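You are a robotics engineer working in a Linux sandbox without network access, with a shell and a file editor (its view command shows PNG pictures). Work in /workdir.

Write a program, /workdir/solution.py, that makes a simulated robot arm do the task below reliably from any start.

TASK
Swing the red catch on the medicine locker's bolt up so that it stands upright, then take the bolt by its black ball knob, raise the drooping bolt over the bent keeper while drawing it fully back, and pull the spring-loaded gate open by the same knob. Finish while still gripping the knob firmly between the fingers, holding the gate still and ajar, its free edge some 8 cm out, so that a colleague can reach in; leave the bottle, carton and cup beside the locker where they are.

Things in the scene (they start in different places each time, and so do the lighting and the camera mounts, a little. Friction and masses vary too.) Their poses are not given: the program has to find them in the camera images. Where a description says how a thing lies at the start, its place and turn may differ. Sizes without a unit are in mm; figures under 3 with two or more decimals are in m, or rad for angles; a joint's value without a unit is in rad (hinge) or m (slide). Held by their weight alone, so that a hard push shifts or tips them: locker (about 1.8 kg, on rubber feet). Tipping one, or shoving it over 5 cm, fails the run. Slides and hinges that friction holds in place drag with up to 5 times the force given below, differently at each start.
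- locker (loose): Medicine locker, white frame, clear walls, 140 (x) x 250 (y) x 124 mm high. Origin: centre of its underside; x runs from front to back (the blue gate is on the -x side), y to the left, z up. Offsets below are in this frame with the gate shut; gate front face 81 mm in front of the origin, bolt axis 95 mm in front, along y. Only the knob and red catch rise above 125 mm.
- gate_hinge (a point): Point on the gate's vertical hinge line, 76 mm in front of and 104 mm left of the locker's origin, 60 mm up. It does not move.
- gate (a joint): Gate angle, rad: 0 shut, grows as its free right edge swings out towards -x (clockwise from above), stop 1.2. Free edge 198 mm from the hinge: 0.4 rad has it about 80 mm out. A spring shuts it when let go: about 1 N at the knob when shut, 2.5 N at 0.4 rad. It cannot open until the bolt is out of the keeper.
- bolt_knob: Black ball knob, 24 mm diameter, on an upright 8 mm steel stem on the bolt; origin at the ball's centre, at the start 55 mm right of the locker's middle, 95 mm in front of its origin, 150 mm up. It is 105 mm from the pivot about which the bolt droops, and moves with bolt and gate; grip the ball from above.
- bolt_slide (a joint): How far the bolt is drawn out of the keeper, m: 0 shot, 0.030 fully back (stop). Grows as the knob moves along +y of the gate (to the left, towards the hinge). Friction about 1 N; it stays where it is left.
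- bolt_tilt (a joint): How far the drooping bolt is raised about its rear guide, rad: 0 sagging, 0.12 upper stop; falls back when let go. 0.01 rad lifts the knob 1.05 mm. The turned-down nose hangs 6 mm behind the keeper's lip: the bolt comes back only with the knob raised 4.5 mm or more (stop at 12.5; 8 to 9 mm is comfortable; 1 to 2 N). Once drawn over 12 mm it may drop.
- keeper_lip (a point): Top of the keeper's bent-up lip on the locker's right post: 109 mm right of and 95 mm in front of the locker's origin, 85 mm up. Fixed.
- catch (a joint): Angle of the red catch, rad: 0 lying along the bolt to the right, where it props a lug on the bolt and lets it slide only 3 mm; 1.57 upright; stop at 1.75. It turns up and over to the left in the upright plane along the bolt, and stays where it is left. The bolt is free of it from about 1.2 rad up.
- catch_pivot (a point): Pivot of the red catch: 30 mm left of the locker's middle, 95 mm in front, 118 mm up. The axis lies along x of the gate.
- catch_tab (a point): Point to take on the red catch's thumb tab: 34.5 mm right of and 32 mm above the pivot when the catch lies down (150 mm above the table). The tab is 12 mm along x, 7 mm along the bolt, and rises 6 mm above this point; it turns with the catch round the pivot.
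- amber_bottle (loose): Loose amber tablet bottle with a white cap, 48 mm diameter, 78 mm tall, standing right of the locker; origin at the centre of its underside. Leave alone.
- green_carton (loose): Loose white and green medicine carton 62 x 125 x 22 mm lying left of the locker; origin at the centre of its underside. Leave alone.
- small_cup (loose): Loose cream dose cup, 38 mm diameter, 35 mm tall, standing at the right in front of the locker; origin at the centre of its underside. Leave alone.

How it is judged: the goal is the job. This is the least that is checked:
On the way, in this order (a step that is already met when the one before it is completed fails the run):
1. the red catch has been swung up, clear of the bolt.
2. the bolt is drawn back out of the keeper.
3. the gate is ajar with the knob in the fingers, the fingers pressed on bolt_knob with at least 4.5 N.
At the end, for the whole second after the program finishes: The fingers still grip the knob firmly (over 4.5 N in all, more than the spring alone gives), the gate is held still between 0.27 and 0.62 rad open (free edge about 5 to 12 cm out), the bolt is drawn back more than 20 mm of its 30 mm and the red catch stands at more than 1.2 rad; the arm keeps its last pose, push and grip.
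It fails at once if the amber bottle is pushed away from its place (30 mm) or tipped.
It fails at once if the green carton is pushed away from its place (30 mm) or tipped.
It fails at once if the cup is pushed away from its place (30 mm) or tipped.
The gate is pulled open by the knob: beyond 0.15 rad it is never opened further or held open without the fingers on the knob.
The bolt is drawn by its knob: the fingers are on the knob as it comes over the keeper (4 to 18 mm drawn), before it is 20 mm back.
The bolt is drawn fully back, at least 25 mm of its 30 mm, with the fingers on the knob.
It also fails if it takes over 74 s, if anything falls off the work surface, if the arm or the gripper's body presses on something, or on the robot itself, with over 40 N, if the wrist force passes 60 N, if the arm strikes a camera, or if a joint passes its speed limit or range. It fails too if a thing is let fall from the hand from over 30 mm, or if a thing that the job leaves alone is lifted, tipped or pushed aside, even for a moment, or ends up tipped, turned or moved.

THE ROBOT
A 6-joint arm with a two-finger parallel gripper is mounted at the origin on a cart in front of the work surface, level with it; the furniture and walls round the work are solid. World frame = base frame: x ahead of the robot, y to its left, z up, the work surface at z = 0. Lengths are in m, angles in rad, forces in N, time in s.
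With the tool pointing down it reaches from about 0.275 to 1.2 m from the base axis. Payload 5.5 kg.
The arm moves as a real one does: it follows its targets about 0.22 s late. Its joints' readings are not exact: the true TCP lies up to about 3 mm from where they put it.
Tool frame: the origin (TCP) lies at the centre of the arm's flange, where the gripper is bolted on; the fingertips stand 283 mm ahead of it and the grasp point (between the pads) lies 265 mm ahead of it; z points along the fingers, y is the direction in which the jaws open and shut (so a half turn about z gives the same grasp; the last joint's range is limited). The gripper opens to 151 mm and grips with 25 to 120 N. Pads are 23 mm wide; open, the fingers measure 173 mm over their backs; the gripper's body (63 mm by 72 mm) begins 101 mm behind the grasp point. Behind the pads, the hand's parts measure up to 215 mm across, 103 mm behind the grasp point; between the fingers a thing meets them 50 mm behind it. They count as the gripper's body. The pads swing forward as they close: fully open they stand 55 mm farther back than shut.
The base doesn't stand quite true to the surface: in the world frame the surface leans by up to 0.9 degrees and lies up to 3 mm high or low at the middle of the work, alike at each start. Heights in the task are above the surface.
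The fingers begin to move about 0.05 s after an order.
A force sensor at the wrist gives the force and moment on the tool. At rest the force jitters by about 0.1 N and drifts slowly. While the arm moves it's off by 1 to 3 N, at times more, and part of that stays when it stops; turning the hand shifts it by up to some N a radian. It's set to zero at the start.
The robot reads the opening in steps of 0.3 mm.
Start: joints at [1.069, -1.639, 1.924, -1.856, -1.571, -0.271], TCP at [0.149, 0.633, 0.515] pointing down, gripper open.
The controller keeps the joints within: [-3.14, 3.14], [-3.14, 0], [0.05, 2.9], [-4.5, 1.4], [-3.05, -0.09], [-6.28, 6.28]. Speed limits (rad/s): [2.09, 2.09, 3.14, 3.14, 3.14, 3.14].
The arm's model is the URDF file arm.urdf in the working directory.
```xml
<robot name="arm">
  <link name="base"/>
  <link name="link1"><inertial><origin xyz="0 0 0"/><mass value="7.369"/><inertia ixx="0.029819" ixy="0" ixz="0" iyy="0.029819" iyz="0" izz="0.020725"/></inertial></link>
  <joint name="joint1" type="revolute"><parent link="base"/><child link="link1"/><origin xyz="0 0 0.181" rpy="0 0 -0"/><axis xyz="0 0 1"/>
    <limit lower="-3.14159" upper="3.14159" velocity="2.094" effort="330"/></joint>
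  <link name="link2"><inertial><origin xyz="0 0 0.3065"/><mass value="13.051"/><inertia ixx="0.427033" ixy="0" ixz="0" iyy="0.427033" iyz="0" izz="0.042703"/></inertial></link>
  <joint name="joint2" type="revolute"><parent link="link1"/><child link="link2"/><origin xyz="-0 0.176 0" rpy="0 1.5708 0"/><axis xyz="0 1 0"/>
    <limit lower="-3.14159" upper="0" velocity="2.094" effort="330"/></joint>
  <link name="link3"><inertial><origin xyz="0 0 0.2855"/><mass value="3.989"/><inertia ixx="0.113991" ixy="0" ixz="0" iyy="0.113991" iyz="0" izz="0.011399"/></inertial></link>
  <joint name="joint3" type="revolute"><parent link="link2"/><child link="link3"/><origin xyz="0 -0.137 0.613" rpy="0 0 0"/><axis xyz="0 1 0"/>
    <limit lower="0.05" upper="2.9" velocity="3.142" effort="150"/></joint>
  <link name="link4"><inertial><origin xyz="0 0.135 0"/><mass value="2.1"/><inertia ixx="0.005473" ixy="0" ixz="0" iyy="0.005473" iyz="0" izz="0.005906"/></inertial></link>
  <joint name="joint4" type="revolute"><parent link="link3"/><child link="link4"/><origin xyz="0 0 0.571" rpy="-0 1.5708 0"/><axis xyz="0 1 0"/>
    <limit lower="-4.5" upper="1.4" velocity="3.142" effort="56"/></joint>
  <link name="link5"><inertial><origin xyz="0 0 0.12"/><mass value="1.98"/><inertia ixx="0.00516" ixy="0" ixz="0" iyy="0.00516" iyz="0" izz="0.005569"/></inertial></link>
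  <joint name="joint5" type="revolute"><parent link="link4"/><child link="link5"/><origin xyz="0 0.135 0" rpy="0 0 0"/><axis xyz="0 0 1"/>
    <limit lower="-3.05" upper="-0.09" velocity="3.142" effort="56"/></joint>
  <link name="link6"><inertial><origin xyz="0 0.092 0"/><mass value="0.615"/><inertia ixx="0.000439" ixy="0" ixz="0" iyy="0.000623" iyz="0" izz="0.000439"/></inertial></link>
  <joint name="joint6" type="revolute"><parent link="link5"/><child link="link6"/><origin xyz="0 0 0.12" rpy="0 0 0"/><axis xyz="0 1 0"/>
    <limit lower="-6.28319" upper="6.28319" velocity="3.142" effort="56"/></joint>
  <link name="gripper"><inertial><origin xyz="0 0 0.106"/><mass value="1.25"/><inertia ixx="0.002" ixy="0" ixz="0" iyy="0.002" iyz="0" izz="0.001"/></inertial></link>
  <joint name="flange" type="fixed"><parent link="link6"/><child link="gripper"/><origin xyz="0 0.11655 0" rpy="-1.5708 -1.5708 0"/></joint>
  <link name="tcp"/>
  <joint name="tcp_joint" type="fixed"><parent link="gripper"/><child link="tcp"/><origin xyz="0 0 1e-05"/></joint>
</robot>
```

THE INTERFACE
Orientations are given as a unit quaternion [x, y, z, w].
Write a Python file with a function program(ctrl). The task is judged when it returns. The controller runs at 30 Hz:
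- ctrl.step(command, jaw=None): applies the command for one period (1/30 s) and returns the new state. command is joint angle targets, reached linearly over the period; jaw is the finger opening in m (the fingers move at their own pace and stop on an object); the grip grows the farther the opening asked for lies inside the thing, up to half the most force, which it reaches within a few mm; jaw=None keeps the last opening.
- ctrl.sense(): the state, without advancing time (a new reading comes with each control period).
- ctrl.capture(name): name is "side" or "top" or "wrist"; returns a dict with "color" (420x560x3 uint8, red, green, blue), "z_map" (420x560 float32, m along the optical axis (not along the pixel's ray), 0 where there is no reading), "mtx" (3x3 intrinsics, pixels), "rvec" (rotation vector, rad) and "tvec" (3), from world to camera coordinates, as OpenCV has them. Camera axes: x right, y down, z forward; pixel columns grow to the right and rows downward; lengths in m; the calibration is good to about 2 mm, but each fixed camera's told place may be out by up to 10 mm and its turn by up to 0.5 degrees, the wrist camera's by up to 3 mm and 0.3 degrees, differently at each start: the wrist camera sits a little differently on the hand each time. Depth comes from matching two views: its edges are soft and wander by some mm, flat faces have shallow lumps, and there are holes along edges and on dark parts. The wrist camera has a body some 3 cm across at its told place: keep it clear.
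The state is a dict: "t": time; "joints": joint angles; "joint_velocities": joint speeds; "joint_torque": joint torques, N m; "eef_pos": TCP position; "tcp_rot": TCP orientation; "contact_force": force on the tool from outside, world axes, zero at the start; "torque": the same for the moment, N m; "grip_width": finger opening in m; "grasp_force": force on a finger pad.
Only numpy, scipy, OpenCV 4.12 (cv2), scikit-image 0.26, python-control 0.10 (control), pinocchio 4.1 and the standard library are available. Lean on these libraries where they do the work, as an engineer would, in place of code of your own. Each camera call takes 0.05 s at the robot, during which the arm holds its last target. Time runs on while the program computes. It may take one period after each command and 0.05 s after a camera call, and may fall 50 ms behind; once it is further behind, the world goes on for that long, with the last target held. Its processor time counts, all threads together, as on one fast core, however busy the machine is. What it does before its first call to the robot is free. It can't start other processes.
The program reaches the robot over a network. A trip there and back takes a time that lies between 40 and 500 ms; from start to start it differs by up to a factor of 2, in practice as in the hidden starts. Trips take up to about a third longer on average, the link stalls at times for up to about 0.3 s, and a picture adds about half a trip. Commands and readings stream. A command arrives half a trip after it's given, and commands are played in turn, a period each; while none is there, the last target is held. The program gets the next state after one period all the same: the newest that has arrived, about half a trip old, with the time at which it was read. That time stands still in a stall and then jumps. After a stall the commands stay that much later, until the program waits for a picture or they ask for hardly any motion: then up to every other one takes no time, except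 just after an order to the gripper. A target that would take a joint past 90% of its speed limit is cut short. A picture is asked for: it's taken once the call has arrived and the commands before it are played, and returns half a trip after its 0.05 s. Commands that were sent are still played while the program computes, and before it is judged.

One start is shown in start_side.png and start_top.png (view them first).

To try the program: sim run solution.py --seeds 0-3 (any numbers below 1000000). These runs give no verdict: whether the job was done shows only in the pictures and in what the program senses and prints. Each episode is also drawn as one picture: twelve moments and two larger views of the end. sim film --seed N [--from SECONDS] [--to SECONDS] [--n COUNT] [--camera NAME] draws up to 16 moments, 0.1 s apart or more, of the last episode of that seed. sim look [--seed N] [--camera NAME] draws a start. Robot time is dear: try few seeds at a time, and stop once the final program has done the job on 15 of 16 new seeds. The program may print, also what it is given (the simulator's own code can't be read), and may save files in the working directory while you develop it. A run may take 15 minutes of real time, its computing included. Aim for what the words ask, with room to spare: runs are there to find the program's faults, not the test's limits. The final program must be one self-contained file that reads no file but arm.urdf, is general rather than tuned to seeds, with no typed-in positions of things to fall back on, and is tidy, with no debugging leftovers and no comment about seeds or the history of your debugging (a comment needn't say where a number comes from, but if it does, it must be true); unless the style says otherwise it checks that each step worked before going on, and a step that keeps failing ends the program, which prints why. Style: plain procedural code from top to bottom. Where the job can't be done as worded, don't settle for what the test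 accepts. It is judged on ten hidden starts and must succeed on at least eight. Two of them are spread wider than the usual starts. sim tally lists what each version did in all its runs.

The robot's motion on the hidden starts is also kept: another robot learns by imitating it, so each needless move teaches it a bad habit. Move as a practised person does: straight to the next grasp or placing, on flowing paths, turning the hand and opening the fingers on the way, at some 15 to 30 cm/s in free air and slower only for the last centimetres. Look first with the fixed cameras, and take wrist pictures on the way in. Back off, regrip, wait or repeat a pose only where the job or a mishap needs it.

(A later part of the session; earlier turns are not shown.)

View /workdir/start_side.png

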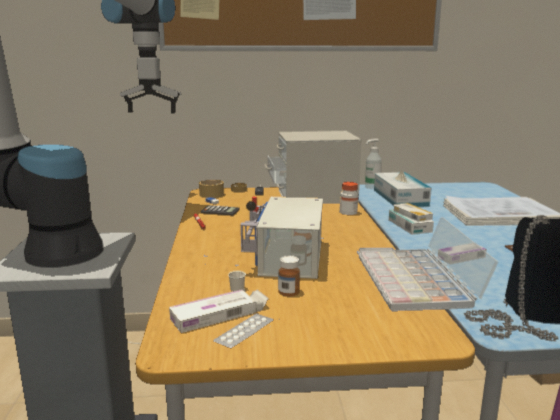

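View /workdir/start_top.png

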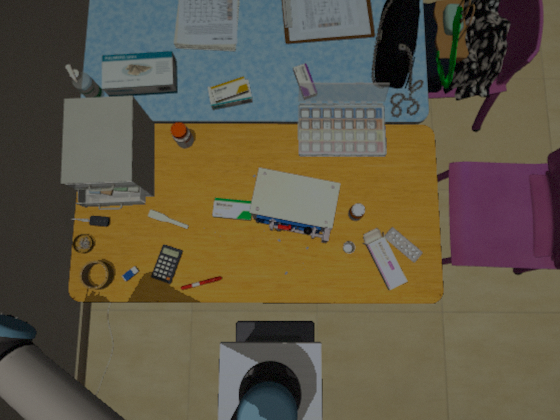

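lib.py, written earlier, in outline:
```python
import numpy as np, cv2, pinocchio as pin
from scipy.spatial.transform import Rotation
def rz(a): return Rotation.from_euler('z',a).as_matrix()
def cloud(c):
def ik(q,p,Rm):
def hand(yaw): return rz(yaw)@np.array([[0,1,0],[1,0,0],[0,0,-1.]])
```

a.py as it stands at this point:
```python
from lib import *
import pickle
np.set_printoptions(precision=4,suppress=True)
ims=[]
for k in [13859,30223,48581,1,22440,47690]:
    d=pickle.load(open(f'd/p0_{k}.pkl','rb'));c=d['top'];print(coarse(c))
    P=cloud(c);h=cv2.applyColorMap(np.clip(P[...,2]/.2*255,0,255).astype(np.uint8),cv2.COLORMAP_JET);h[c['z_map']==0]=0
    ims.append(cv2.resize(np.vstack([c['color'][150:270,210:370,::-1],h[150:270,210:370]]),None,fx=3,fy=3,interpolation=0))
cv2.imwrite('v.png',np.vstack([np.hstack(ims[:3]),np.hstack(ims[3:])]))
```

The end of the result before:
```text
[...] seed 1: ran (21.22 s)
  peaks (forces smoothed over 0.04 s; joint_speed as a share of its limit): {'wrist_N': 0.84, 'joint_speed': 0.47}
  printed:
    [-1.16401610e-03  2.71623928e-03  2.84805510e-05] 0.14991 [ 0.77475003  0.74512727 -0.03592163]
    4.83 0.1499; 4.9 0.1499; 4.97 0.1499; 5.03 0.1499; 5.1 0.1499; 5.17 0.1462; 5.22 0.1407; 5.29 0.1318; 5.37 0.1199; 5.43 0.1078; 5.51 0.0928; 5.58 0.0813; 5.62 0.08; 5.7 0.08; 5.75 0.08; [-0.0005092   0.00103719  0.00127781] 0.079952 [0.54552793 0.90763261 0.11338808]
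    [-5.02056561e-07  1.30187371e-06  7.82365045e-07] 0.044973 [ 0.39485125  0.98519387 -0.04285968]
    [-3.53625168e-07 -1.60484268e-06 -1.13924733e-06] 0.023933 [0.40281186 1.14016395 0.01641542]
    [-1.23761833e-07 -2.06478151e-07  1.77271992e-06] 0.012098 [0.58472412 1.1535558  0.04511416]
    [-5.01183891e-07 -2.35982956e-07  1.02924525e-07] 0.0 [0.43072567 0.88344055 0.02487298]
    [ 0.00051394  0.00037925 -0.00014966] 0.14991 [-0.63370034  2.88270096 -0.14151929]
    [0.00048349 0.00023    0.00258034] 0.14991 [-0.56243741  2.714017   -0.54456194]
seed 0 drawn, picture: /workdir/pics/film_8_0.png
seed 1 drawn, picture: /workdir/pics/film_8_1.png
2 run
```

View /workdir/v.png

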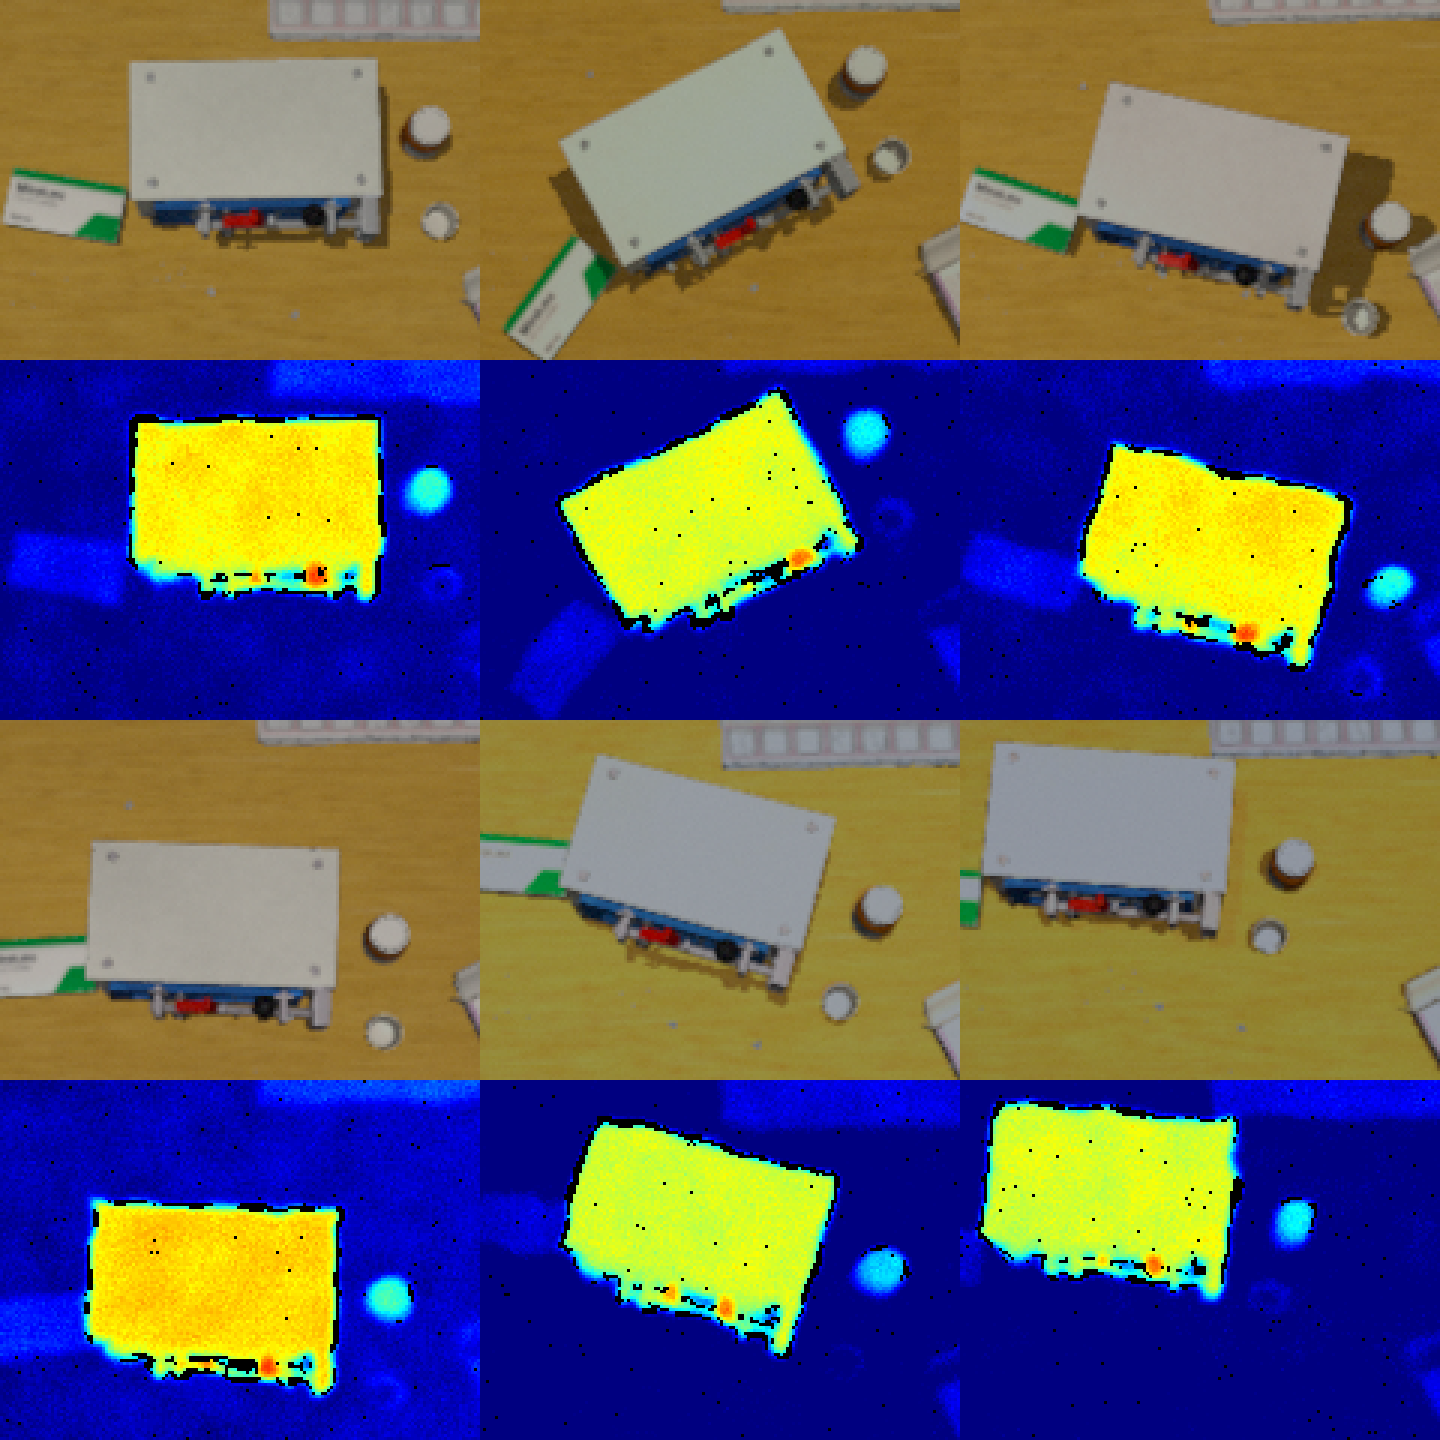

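```bash
cd /workdir; cat > a.py <<'E'
from lib import *
import pickle
c,yaw,sh=pickle.load(open('d/p1_13859.pkl','rb'))
ims=[s[0]['color'][...,::-1] for s in sh]
cv2.imwrite('v.png',np.vstack([np.hstack(ims[i:i+3]) for i in (0,3,6)]))
ims=[]
for k in (13859,30223):
  c,yaw,sh=pickle.load(open(f'd/p1_{k}.pkl','rb'))
  for i in (1,2):
    c=sh[i][0];P=cloud(c);h=cv2.applyColorMap(np.clip((P[...,2]-.07)/.15*255,0,255).astype(np.uint8),cv2.COLORMAP_JET);h[c['z_map']==0]=0
    ims.append(np.vstack([c['color'][...,::-1],h]))
cv2.imwrite('w.png',np.hstack(ims))
cv2.imwrite('x.png',np.vstack([cv2.resize(sh[i][0]['color'][a:a+200,100:460,::-1],None,fx=4,fy=4,interpolation=2) for i,a in ((8,0),(2,80))]))
E
python3 a.py
```

View /workdir/v.png

View /workdir/w.png

View /workdir/x.png

View /workdir/pics/film_8_0.png

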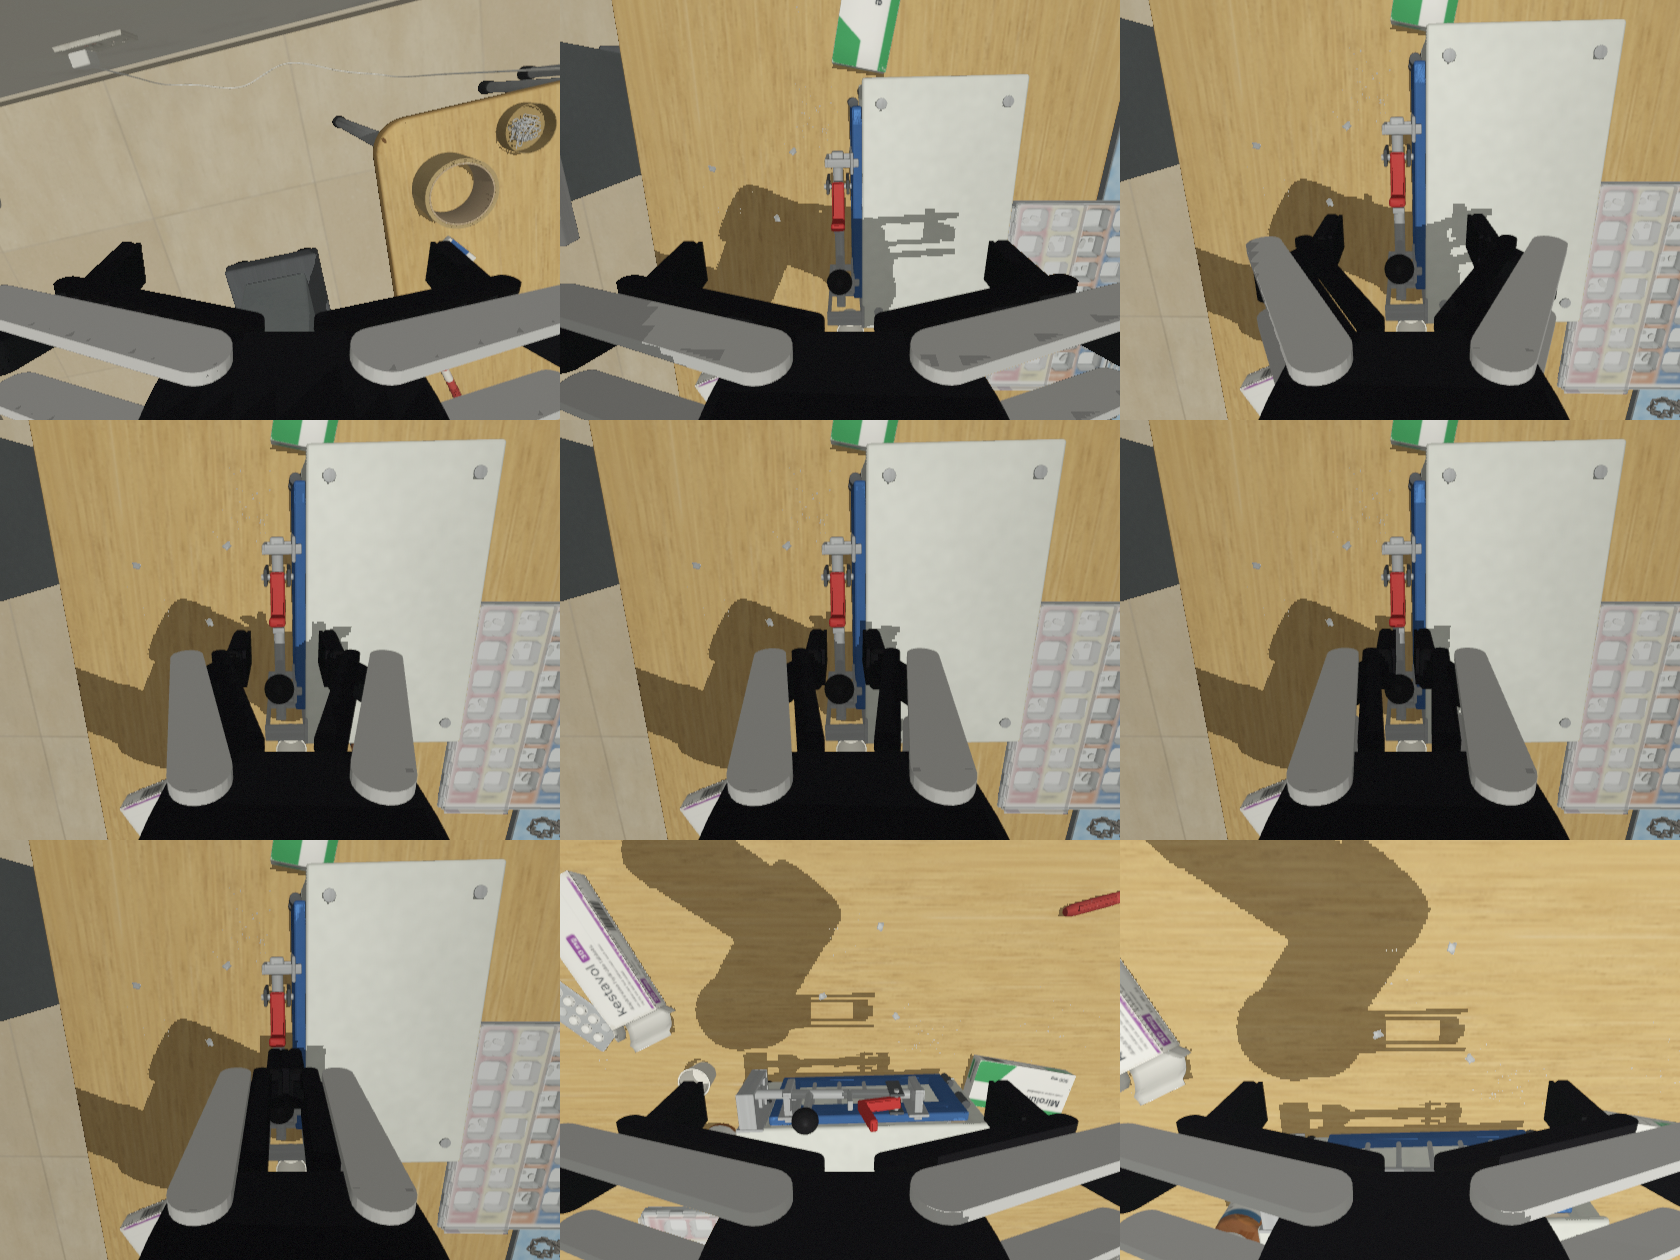

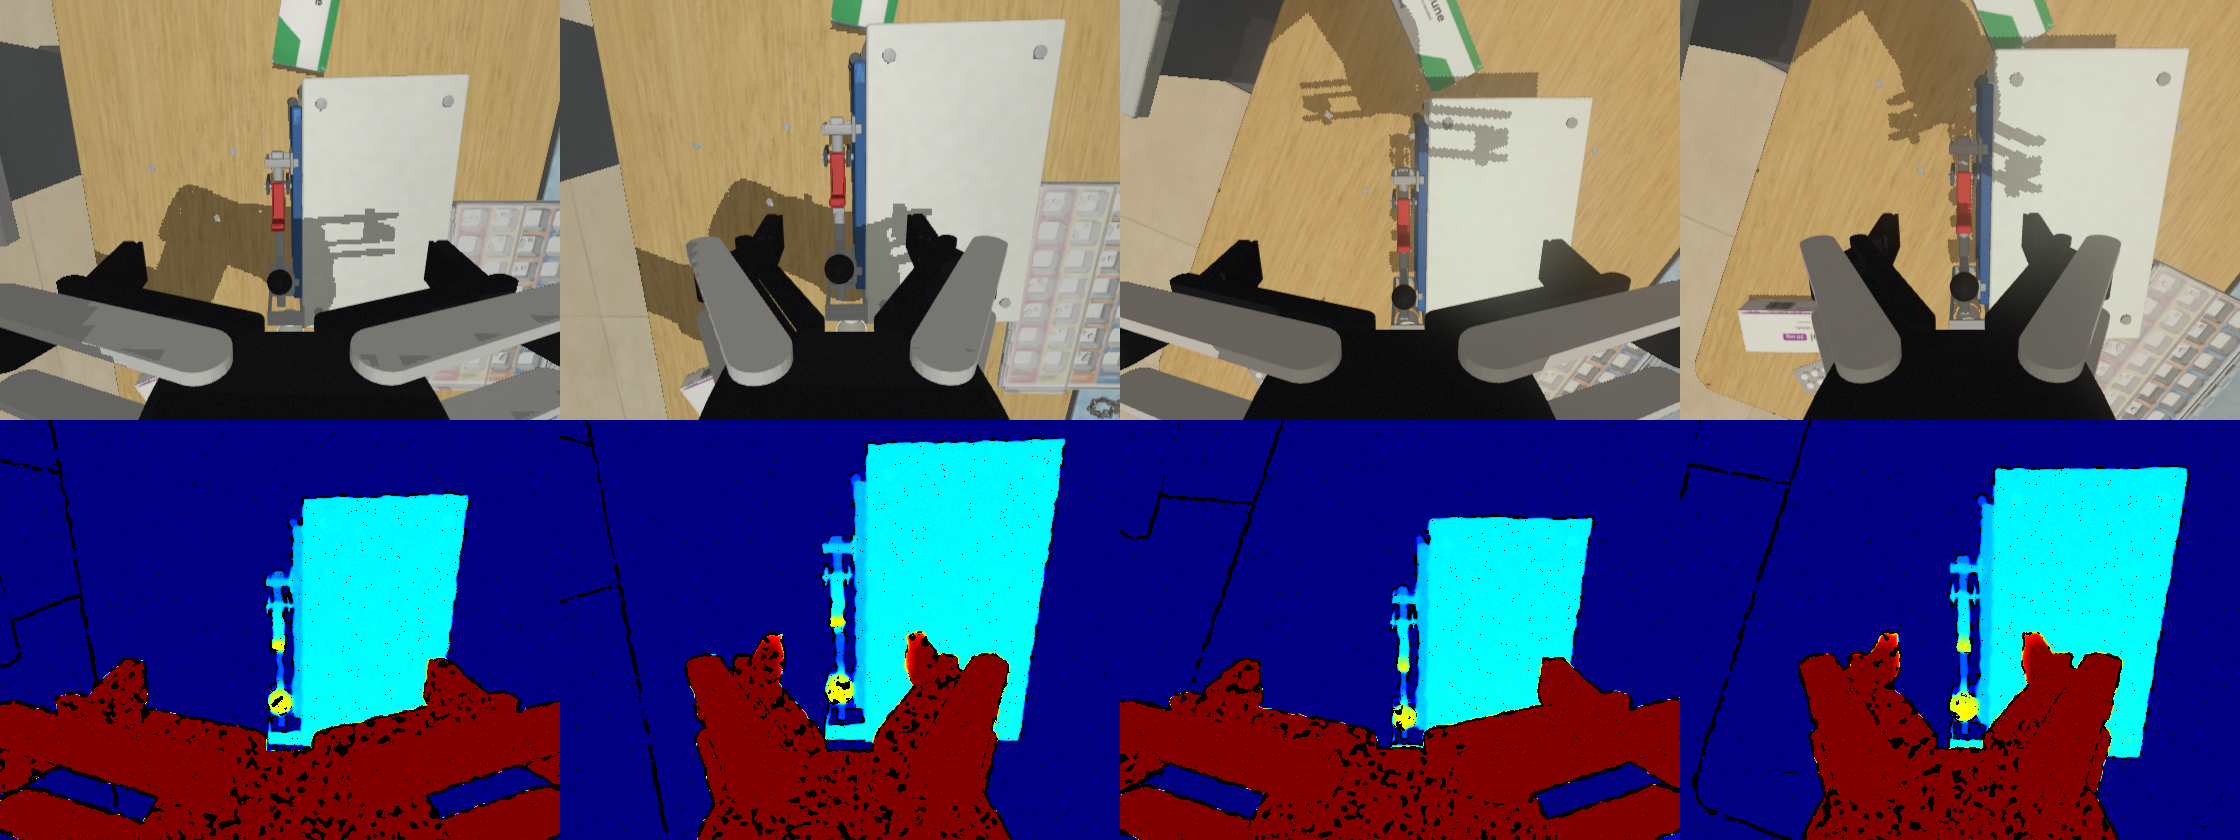

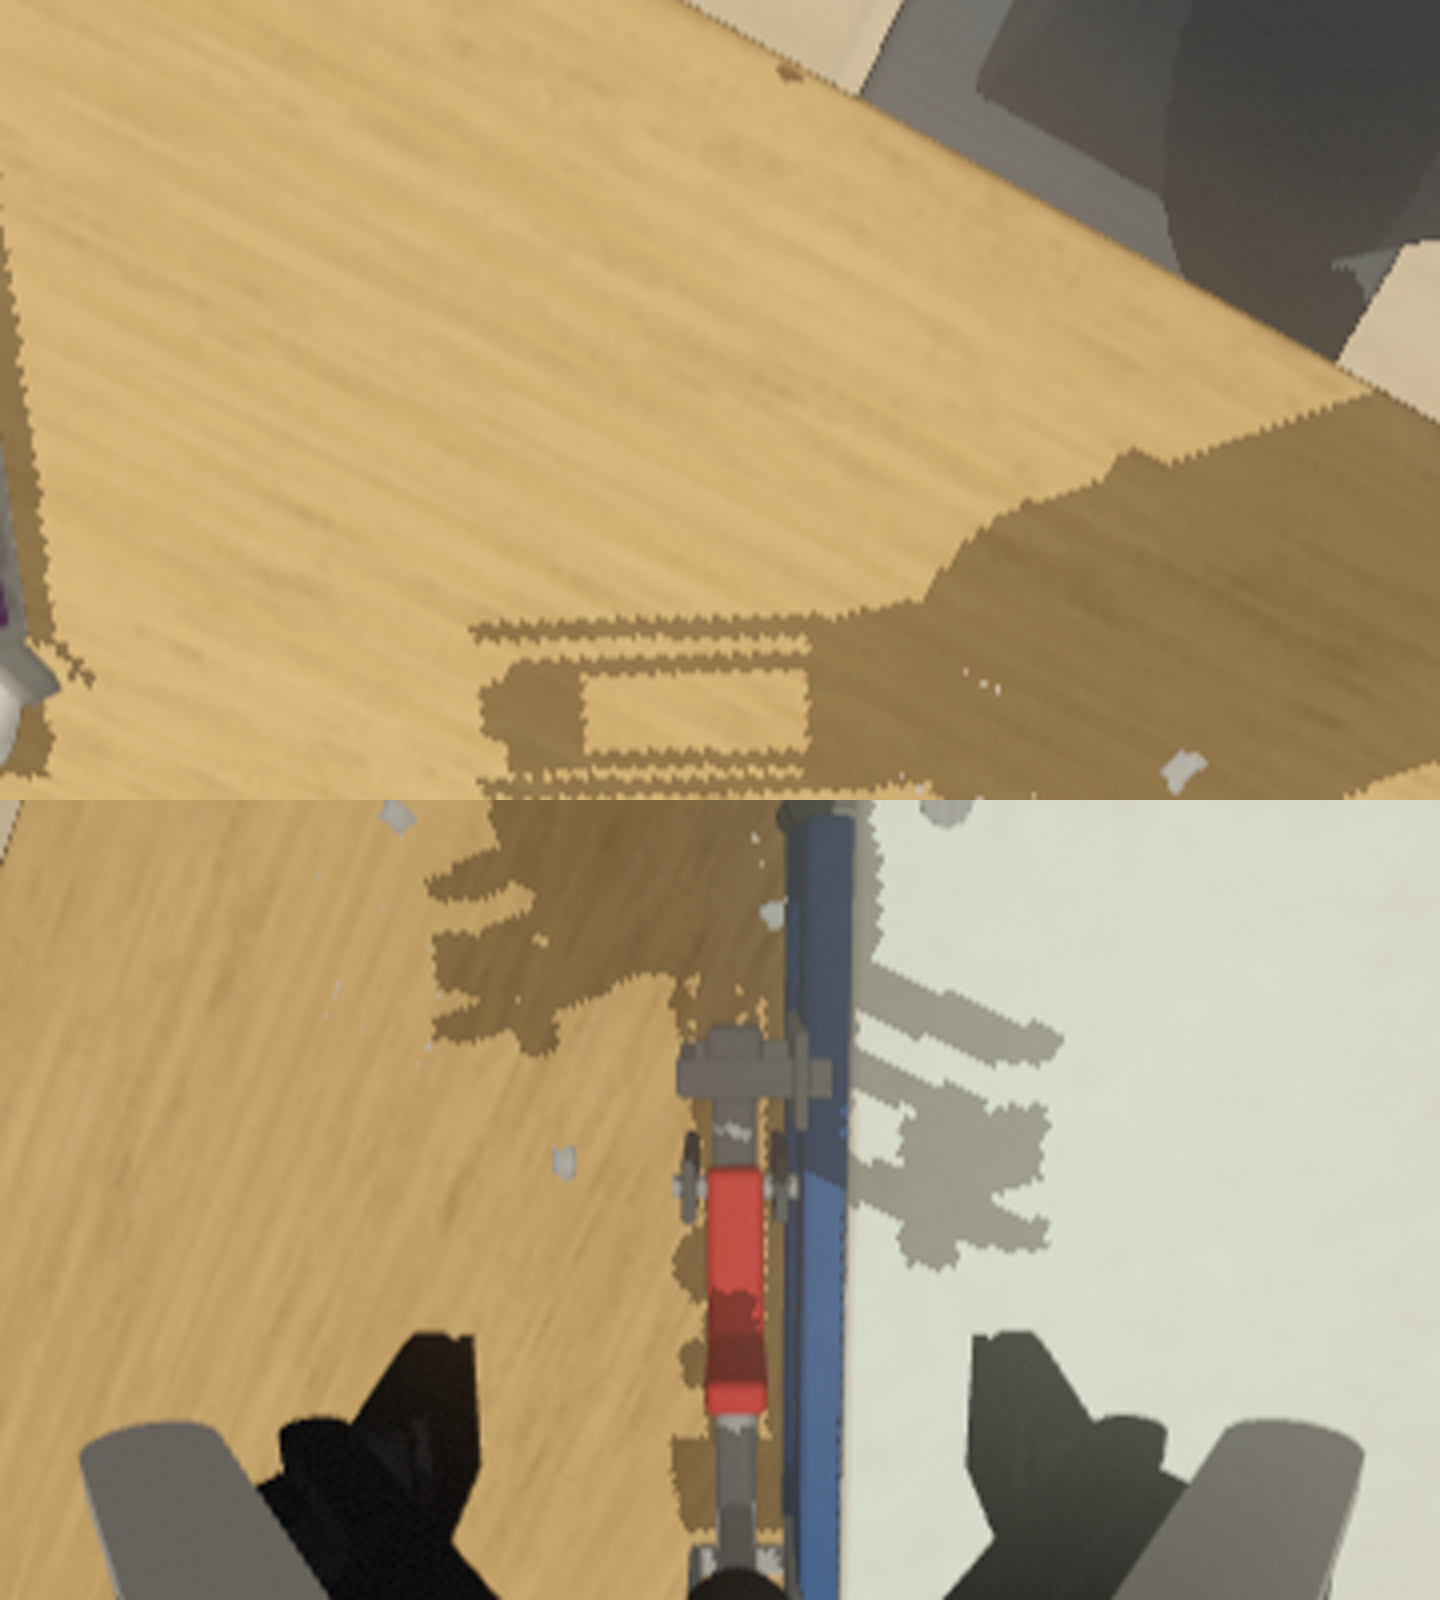

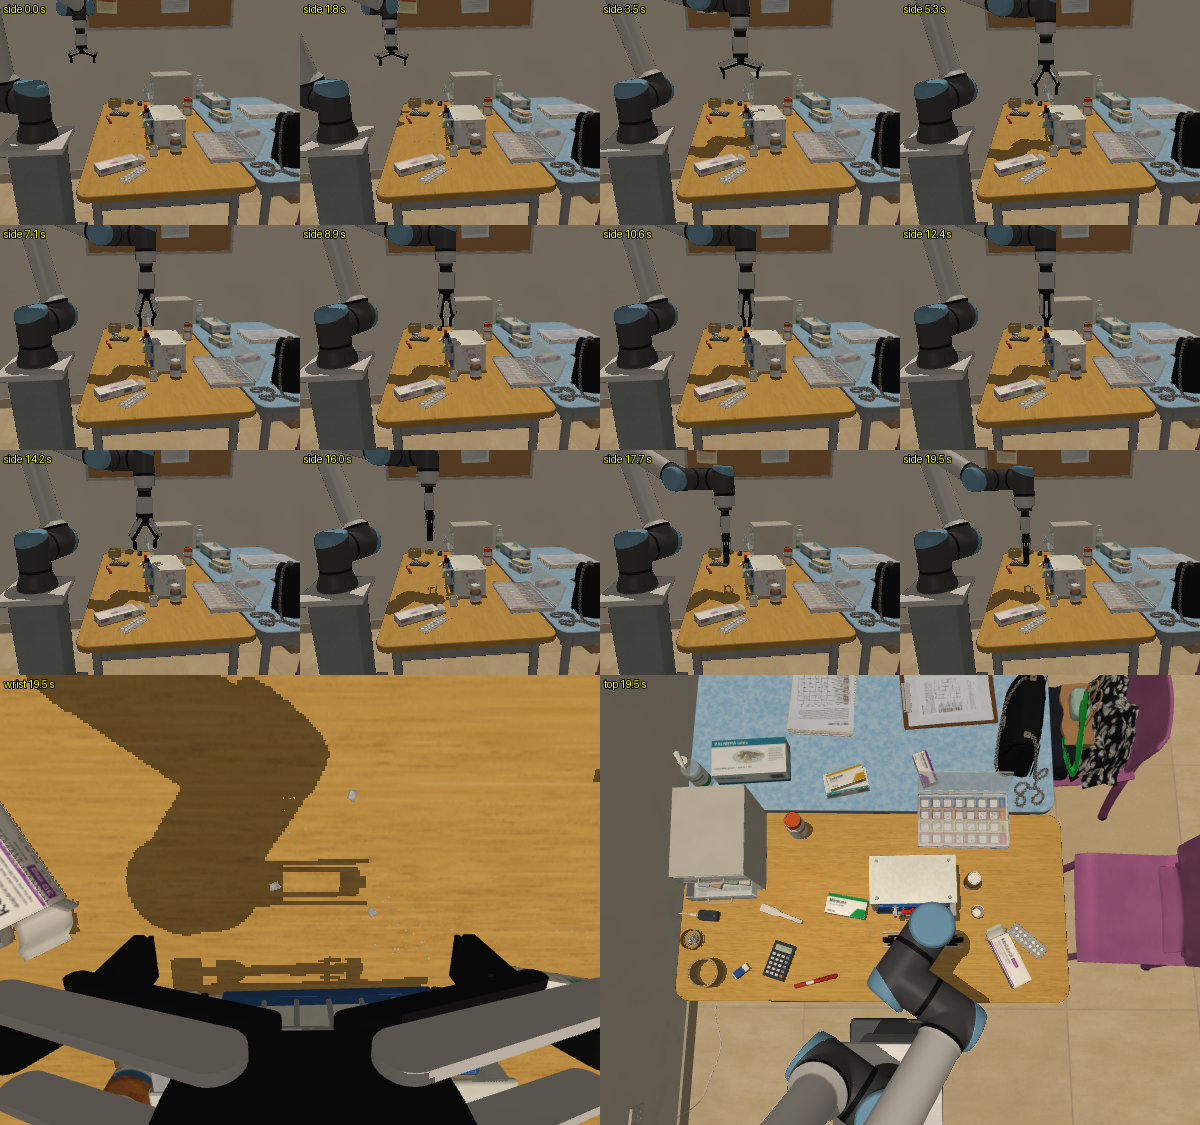

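```bash
cd /workdir; cat > vis.py <<'E'
import cv2
import numpy as np
from scipy.optimize import least_squares
from scipy.spatial.transform import Rotation
ROOF = np.array([0.140, 0.250, 0.124])
KNOB = np.array([-0.095, -0.055, 0.150])
def turn(axis, angle):
    return Rotation.from_euler(axis, angle).as_matrix()
def disc(size):
    return cv2.getStructuringElement(cv2.MORPH_ELLIPSE, (size, size))
def unpack(shot):
    rot = cv2.Rodrigues(np.asarray(shot["rvec"], float))[0]
    mtx, depth = np.asarray(shot["mtx"]), shot["z_map"]
    rows, cols = np.indices(depth.shape, np.float32)
    to_ray = rot.T @ np.linalg.inv(mtx)
    rays = cv2.transform(np.dstack([cols, rows, np.ones_like(rows)]), to_ray)
    return dict(rgb=shot["color"], hsv=cv2.cvtColor(shot["color"], cv2.COLOR_RGB2HSV), depth=depth, rays=rays, to_ray=to_ray,
                eye=-rot.T @ np.asarray(shot["tvec"], float))
E
cat > a.py <<'E'
from vis import *
import pickle
np.set_printoptions(precision=4,suppress=True,linewidth=200)
for k in (13859,30223):
  c,yaw,sh=pickle.load(open(f'd/p1_{k}.pkl','rb'))
  for i in (1,2,3):
    v=unpack(sh[i][0]);P=v['eye']+v['rays']*v['depth'][...,None]
    L=(P-np.r_[c,0])@turn('z',yaw)
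    m=(abs(L[...,0])<.05)&(abs(L[...,1])<.1)&(abs(L[...,2]-.124)<.008)
    p=P[m];A=np.c_[p[:,:2]-c,np.ones(len(p))];co=np.linalg.lstsq(A,p[:,2],rcond=None)[0];print('roof',co,np.std(A@co-p[:,2]))
    m=(abs(L[...,0]+.15)<.1)&(abs(L[...,1])<.2)&(abs(L[...,2])<.008)
    p=P[m];A=np.c_[p[:,:2]-c,np.ones(len(p))];co=np.linalg.lstsq(A,p[:,2],rcond=None)[0];print('table',co,np.std(A@co-p[:,2]))
    if i==2:
      col=278 if k==13859 else 284
      print((L[110:310:4,col,1:]*1000).round().astype(int).T)
      print(v['hsv'][208:222,212:226,2]); print(v['hsv'][208:222,340:354,2]);print(v['rgb'][100,298:318].T)
      print(v['hsv'][250:306:2,262:304:2,2])
E
python3 a.py
```

```text
roof [ 0.0042 -0.0083  0.1265] 0.0007605254528102646
table [ 0.0073 -0.008   0.0024] 0.0010180834802582207
roof [ 0.004  -0.0095  0.1266] 0.0007659985039615439
table [ 0.0064 -0.0086  0.0023] 0.000992241974390026
[[  61   59   59   56   54   78   46   43   39   36   33   32   29   26   23   20   16   13   10    7    4    1    6    4   -3  -15  -25  -30  -34  -38  -42  -47  -51  -52  -55  -56  -46   78   78
   -48  -51  -54  -58   78 -105   78 -118 -122 -177 -108]
 [   2   44  108  109  120  404  109  106  107  106  109  122  124  125  126  126  127  129  129  129  129  133  161  165  151  126  106  104  102  102  103  101  102  107  111  117  145  404  404
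   163  164  164  163  404   97  404   90   92   15  126]]
[[108 108 107 108 107 107 106 105 108 110 106 105 105 105]
 [108 107 108 108 108 108 105 103 108 109 107 103 105 106]
 [108 107 108 106 107 107 106 104 108 109 105 103 106 106]
 [108 108 108 106 106 107 105 104 109 110 105 103 106 107]
 [110 108 107 106 106 105 104 104 108 109 105 102 106 106]
 [ 89  88  87  86 105 104 105 105 106 109 103 102 105 107]
 [ 45  42  42  48  79  96 104  79  79  82  86 100 105 107]
 [ 15  17  16  19  30  60  76  28  27  30  64 101 104 108]
 [ 17  16  18  15  14  15  28  18  18  16  52 101 104 107]
 [ 17  16  19  15  11   7  17  15  15  15  43 101 105 108]
 [ 17  16  15  16  12  19  17  18  17  11  43 101 104 108]
 [ 18  17  15  16  19  18  16  18  19  15  33 100 103 108]
 [ 19  15  20  11  12  15  19  17  15  14  25 100 103 109]
 [ 17  18  15  17  15  15  18  16  10   9  25 101 104 107]]
[[127 127 128 128 127 127 134 211 211 211 210 178 178 178]
 [127 127 127 128 126 127 134 210 210 210 208 126 126 126]
 [126 126 126 126 125 126 130 179 178 179 176 126 127 126]
 [126 126 126 127 126 127 126 126 127 127 127 126 127 125]
 [126 125 125 126 126 126 127 126 126 127 127 127 127 126]
 [126 126 126 126 126 127 127 127 113 115 114 126 127 111]
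 [125 126 126 128 127 127 127 102  73  73  74 104 103  70]
 [126 126 126 127 127 127 125  73  16  13  20  53  52  16]
 [126 128 126 127 127 127 126  71  10  15  18  17  17  19]
 [127 126 127 127 129 128 126  59  13  19  15  19  19  18]
 [127 127 127 128 128 128 125  43  14  17  14  20  17  16]
 [129 127 127 128 127 127 125  43  14  16  17  19  16  16]
 [127 127 127 127 129 128 125  43  11  10  15  13  19  16]
 [128 127 127 128 128 128 125  29  14   9  14  10  17  18]]
[[ 59  61  61  60  61  61  60  77 164 190 208 217 216 216 216 215 215 215 215 214]
 [ 97  98  97  96  97  97  94  97 165 191 209 218 217 217 217 217 217 217 216 216]
 [146 147 146 145 146 145 142 123 154 181 199 208 207 207 207 207 206 207 206 206]]
[[110 111 107 106 111 110 110  87  86  86  87  89 107 103 106  88  80  76  79  79  80]
 [110 109 108  97  93  91  91  86  85  86  88  89  89  93  92  86  82  78  80  79  79]
 [111 110 108  92  88  92  76  60  48  49  61  80  91  92  92  86  86  77  81  80  79]
 [111 110 107  89  69  36  16  12  13  19  18  19  50  85  92  87  85  78  79  80  82]
 [109 108 107  69  14  16  15  17  15  16  16  17  16  21  78  88  84  78  79  79  80]
 [109 109 107  16  16  15  13  19  19  18  16  20  17  15  16  95  85  78  77  78  79]
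 [108 108  28  14  17  16  18  17  19  13  17  18  16  17  19  41  87  80  80  79  79]
 [108 106  17  15  15  15  13  14  14  18  20  19  16  19  14  17  91  84  80  80  80]
 [107  85  19  18  18  18  18  18  22  21  19  16  17  17  16  15  93  85  82  81  80]
 [108  61  16  16  17  18  14  21  23  23  18  15  20  13  15  18  73  90  93  92  79]
 [106  75  18  20  18  19  17  19  23  20  20  17  16  18  18  18  86  90  92  91  77]
 [104  96  18  17  16  13  15  20  19  22  16  17  17  21  15  13  91  90  92  92  79]
 [106 105  20  18  17  19  18  17  21  17  13  16  18  15  17  21  92  88  87  88  78]
 [105 107  49  16  14  17  18  15  18  15  18  18  17  17  17  59  91  91  80  79  82]
 [106 108 108  26  20  17  19  19  16  17  18  17  18  20  42  86  91  89  78  80  79]
 [104 108 109  88  30  19  18  16  16  18  20  21  13  47  96  97  93  90  79  80  80]
 [106 109 109  88  85  51  18  18  14  17  18  18  66  85  85  86  92  88  79  80  80]
 [107 108 109  87  84  85  79  70  74  75  83  90  87  87  89  88  87  76  78  79  80]
 [107 109 109  88  89  94  94  88  93  93  96  93  91  93  94  94  94  77  79  78  79]
 [107 109 107  88  85 104 100  89  93  93  97  90  98 104 103 103 102  70  76  77  76]
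 [108 108 103  87  83 111 107  91  94  94  96  90 104 110 107 105 108 107 106 104  81]
 [182 109 101  88  85 108 108  94  93  94  96  91 105 108 106 106 108 105 107 104  83]
 [184 162 122  86  86 108 108  96  93  94  96  93 103 109 105 106 108 108 106 106  85]
 [184 185 112  87  89 107 108  92  93  94  95  93 105 109 106 106 108 107 105 106  88]
 [183 184  98  87 119 161 160  99  95  96  95  93 105 109 106 105 108 108 104 158 122]
 [182 182  86  86 144 185 185 160 159 159 104 106 112 109 106 104 107 162 157 182 153]
 [183 183  87  85 159 184 185 187 185 188 185 191 186 186 184 179 184 188 184 182 176]
 [182 181  88  87 118 131 134 134 134 117 116 120 117 115  95 105 117 119 102 100 102]]
roof [ 0.0036 -0.0084  0.1266] 0.0007362222654188653
table [ 0.0072 -0.0089  0.0025] 0.0010057966778226053
roof [ 0.0077 -0.0093  0.1266] 0.0007543197617328863
table [ 0.0093 -0.0083  0.0025] 0.000991280129798308
roof [ 0.0077 -0.0107  0.1266] 0.0007620273622506488
table [ 0.0087 -0.0088  0.0023] 0.0009450313321514426
[[  61   57   52   48   44   39   78   43   40   38   35   30   26   22   19   16   16   12    9    6    2   -1   -5   -8  -11  -15  -16  -15  -15  -16  -20  -44  -50  -54  -58  -63  -67  -68  -67
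   -68  -67  -59  -61  -63  -65  -68  -71  -75 -111 -126]
 [   2    0    1    2    2    1  404  108  109  120  121  110  106  106  106  111  124  124  123  124  125  124  125  127  125  127  132  144  155  159  157  107  103  103  103  102  103  110  118
   124  134  155  158  161  164  164  165  165  115  100]]
[[193 194 194 195 196 194 193 192 192 193 195 194 191 190]
 [194 195 196 196 196 193 192 189 190 193 194 192 191 192]
 [193 196 196 197 196 194 190 186 189 193 193 191 191 193]
 [194 196 197 197 196 193 189 187 190 193 192 190 191 193]
 [195 197 198 197 194 192 190 190 192 194 193 192 193 194]
 [168 197 181 157 155 153 163 192 195 192 192 193 195 195]
 [ 96 157 127  58  59  64 124 195 195 193 191 192 193 195]
 [ 37  59  59  38  36  48 125 194 194 192 191 192 194 196]
 [ 34  37  34  37  38  48 124 191 192 193 192 193 196 197]
 [ 35  38  33  37  38  43 107 192 193 193 194 195 197 198]
 [ 36  36  34  37  36  39  89 195 194 193 194 195 196 196]
 [ 35  37  34  33  36  41  90 196 196 193 193 196 196 195]
 [ 33  32  36  34  35  37  89 197 194 193 194 197 195 194]
 [ 34  32  33  32  34  37  78 196 195 193 194 196 194 192]]
[[217 217 216 216 216 215 216 215 215 215 216 217 217 218]
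 [217 217 216 216 215 216 215 216 215 216 216 217 217 218]
 [217 216 216 216 216 216 215 215 215 217 216 218 217 218]
 [217 216 216 216 215 215 215 215 216 217 216 217 217 218]
 [217 216 216 215 215 215 215 216 215 200 180 180 180 181]
 [217 216 215 178 174 173 177 215 186 146  96  96  96  95]
 [217 217 214 102  81  80  93 177 117  83  82  83  84  84]
 [218 217 214 102  80  82  82  93  82  82  83  83  83  83]
 [218 217 214  91  80  80  80  80  82  82  81  82  82  83]
 [217 217 214  79  79  80  79  81  81  82  82  82  83  84]
 [218 216 214  80  80  80  80  81  81  81  81  80  81  82]
 [217 218 214  79  80  80  79  81  80  80  80  82  82  81]
 [218 217 198  79  79  80  80  80  80  80  79  80  83  82]
 [218 217 181  79  78  79  78  79  80  82  79  82  81  81]]
[[ 66  67  68  68  70  72  73  72  73  75  76  75  76  76  77 113 140 145 151 153]
 [ 69  70  71  72  79  81  81  81  81  83  84  84  84  84  84 114 136 141 147 150]
 [ 73  74  76  78  91  95  96  94  94  94  95  95  95  94  92 106 122 127 133 136]]
[[193 193 192 126 126 128 129 129 125 101 102 103 105  95 127 123 124  69  71 120 140]
 [193 192 193 164 128 129 129 127 126  99 102 103 104  96 127 127 125  68  71 121 140]
 [193 194 194 192 130 131 129 126 128 100 102 102 104  94 126 127 124  69  70 122 140]
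 [194 193 193 196 129 127 126 127 129  98  90  91  93 131 126 126 125  66  71 122 142]
 [194 194 194 196 128 127 123 129 128  85  87  87  86 114 126 128 124  71  70 124 142]
 [194 195 196 195 170 125 126 129 127  82  87  87  88 107 127 127 123  86  71 124 141]
 [195 197 196 193 193 127 174 131 170  83  88  86  86 109 129 166 167  84  71 123 142]
 [196 197 193 194 196 195 197 195 192  84  86  86  86 111 190 188 193  83  72 123 141]
 [198 196 193 194 197 184 139 122 121  84  85  87  86 101 122 122 126  82  70 123 141]
 [196 194 194 196 199 129  87 165 102  83  86  86  85  92 166 165 104  77  73 125 140]
 [194 194 196 197 197 113  86 163 140  83  86  85  84  89 164 164 137  77  83 126 141]
 [194 196 197 200 194  97  84 164 125  62  47  39  48  68 151 166 165  78  82 127 140]
 [195 197 199 196 193  84  83 105  35  35  37  37  37  38  40 159 194  76  83 126 140]
 [196 197 201 191 194  82  42  34  34  33  36  36  34  37  38  39  92  77  83 128 141]
 [198 200 195 193 194  43  32  31  34  37  38  38  37  37  39  38  39  54  83  82 141]
 [198 200 192 197 195  29  32  34  35  37  37  37  40  38  38  39  37  37 129 109 141]
 [199 194 196 199 125  31  32  33  35  34  38  38  37  38  38  39  38  37 131 118 115]
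 [199 193 199 196  29  30  34  33  37  36  40  42  39  36  40  38  37  38  64 142 155]
 [195 197 199 194  28  28  32  34  35  37  38  42  40  36  39  38  40  38  55 143 165]
 [194 199 197 192  29  29  32  35  35  38  42  44  42  40  40  40  37  38  68 143 162]
 [198 198 194 191  98  32  35  35  35  39  41  45  43  40  40  39  38  37 114 141 151]
 [199 196 194 191 162  30  33  36  36  38  42  43  41  40  38  38  36  36 148 125 138]
 [195 194 194 187 186  37  30  33  36  37  41  39  38  37  38  36  36  46 160 125 138]
 [193 194 192 187 163  75  29  33  34  39  38  39  40  37  40  35  38  82 159 123 138]
 [194 194 189 187 166  83  73  38  33  34  36  37  37  34  35  43  78  85 150 127 138]
 [195 192 188 190 142  82  99  99  63  41  32  36  32  42  78  98  98  98  96 130 138]
 [195 189 189 193 141  80 168 117 114  91  91  86  92  89 116 117 116 113 112 135 138]
 [192 190 191 196 111  78 125 125 120  91 100  98  98  93 127 195 166 121 121 159 135]]
roof [ 0.007  -0.0102  0.1265] 0.0007309350971161438
table [ 0.0092 -0.0091  0.0025] 0.0009592491212930619
```

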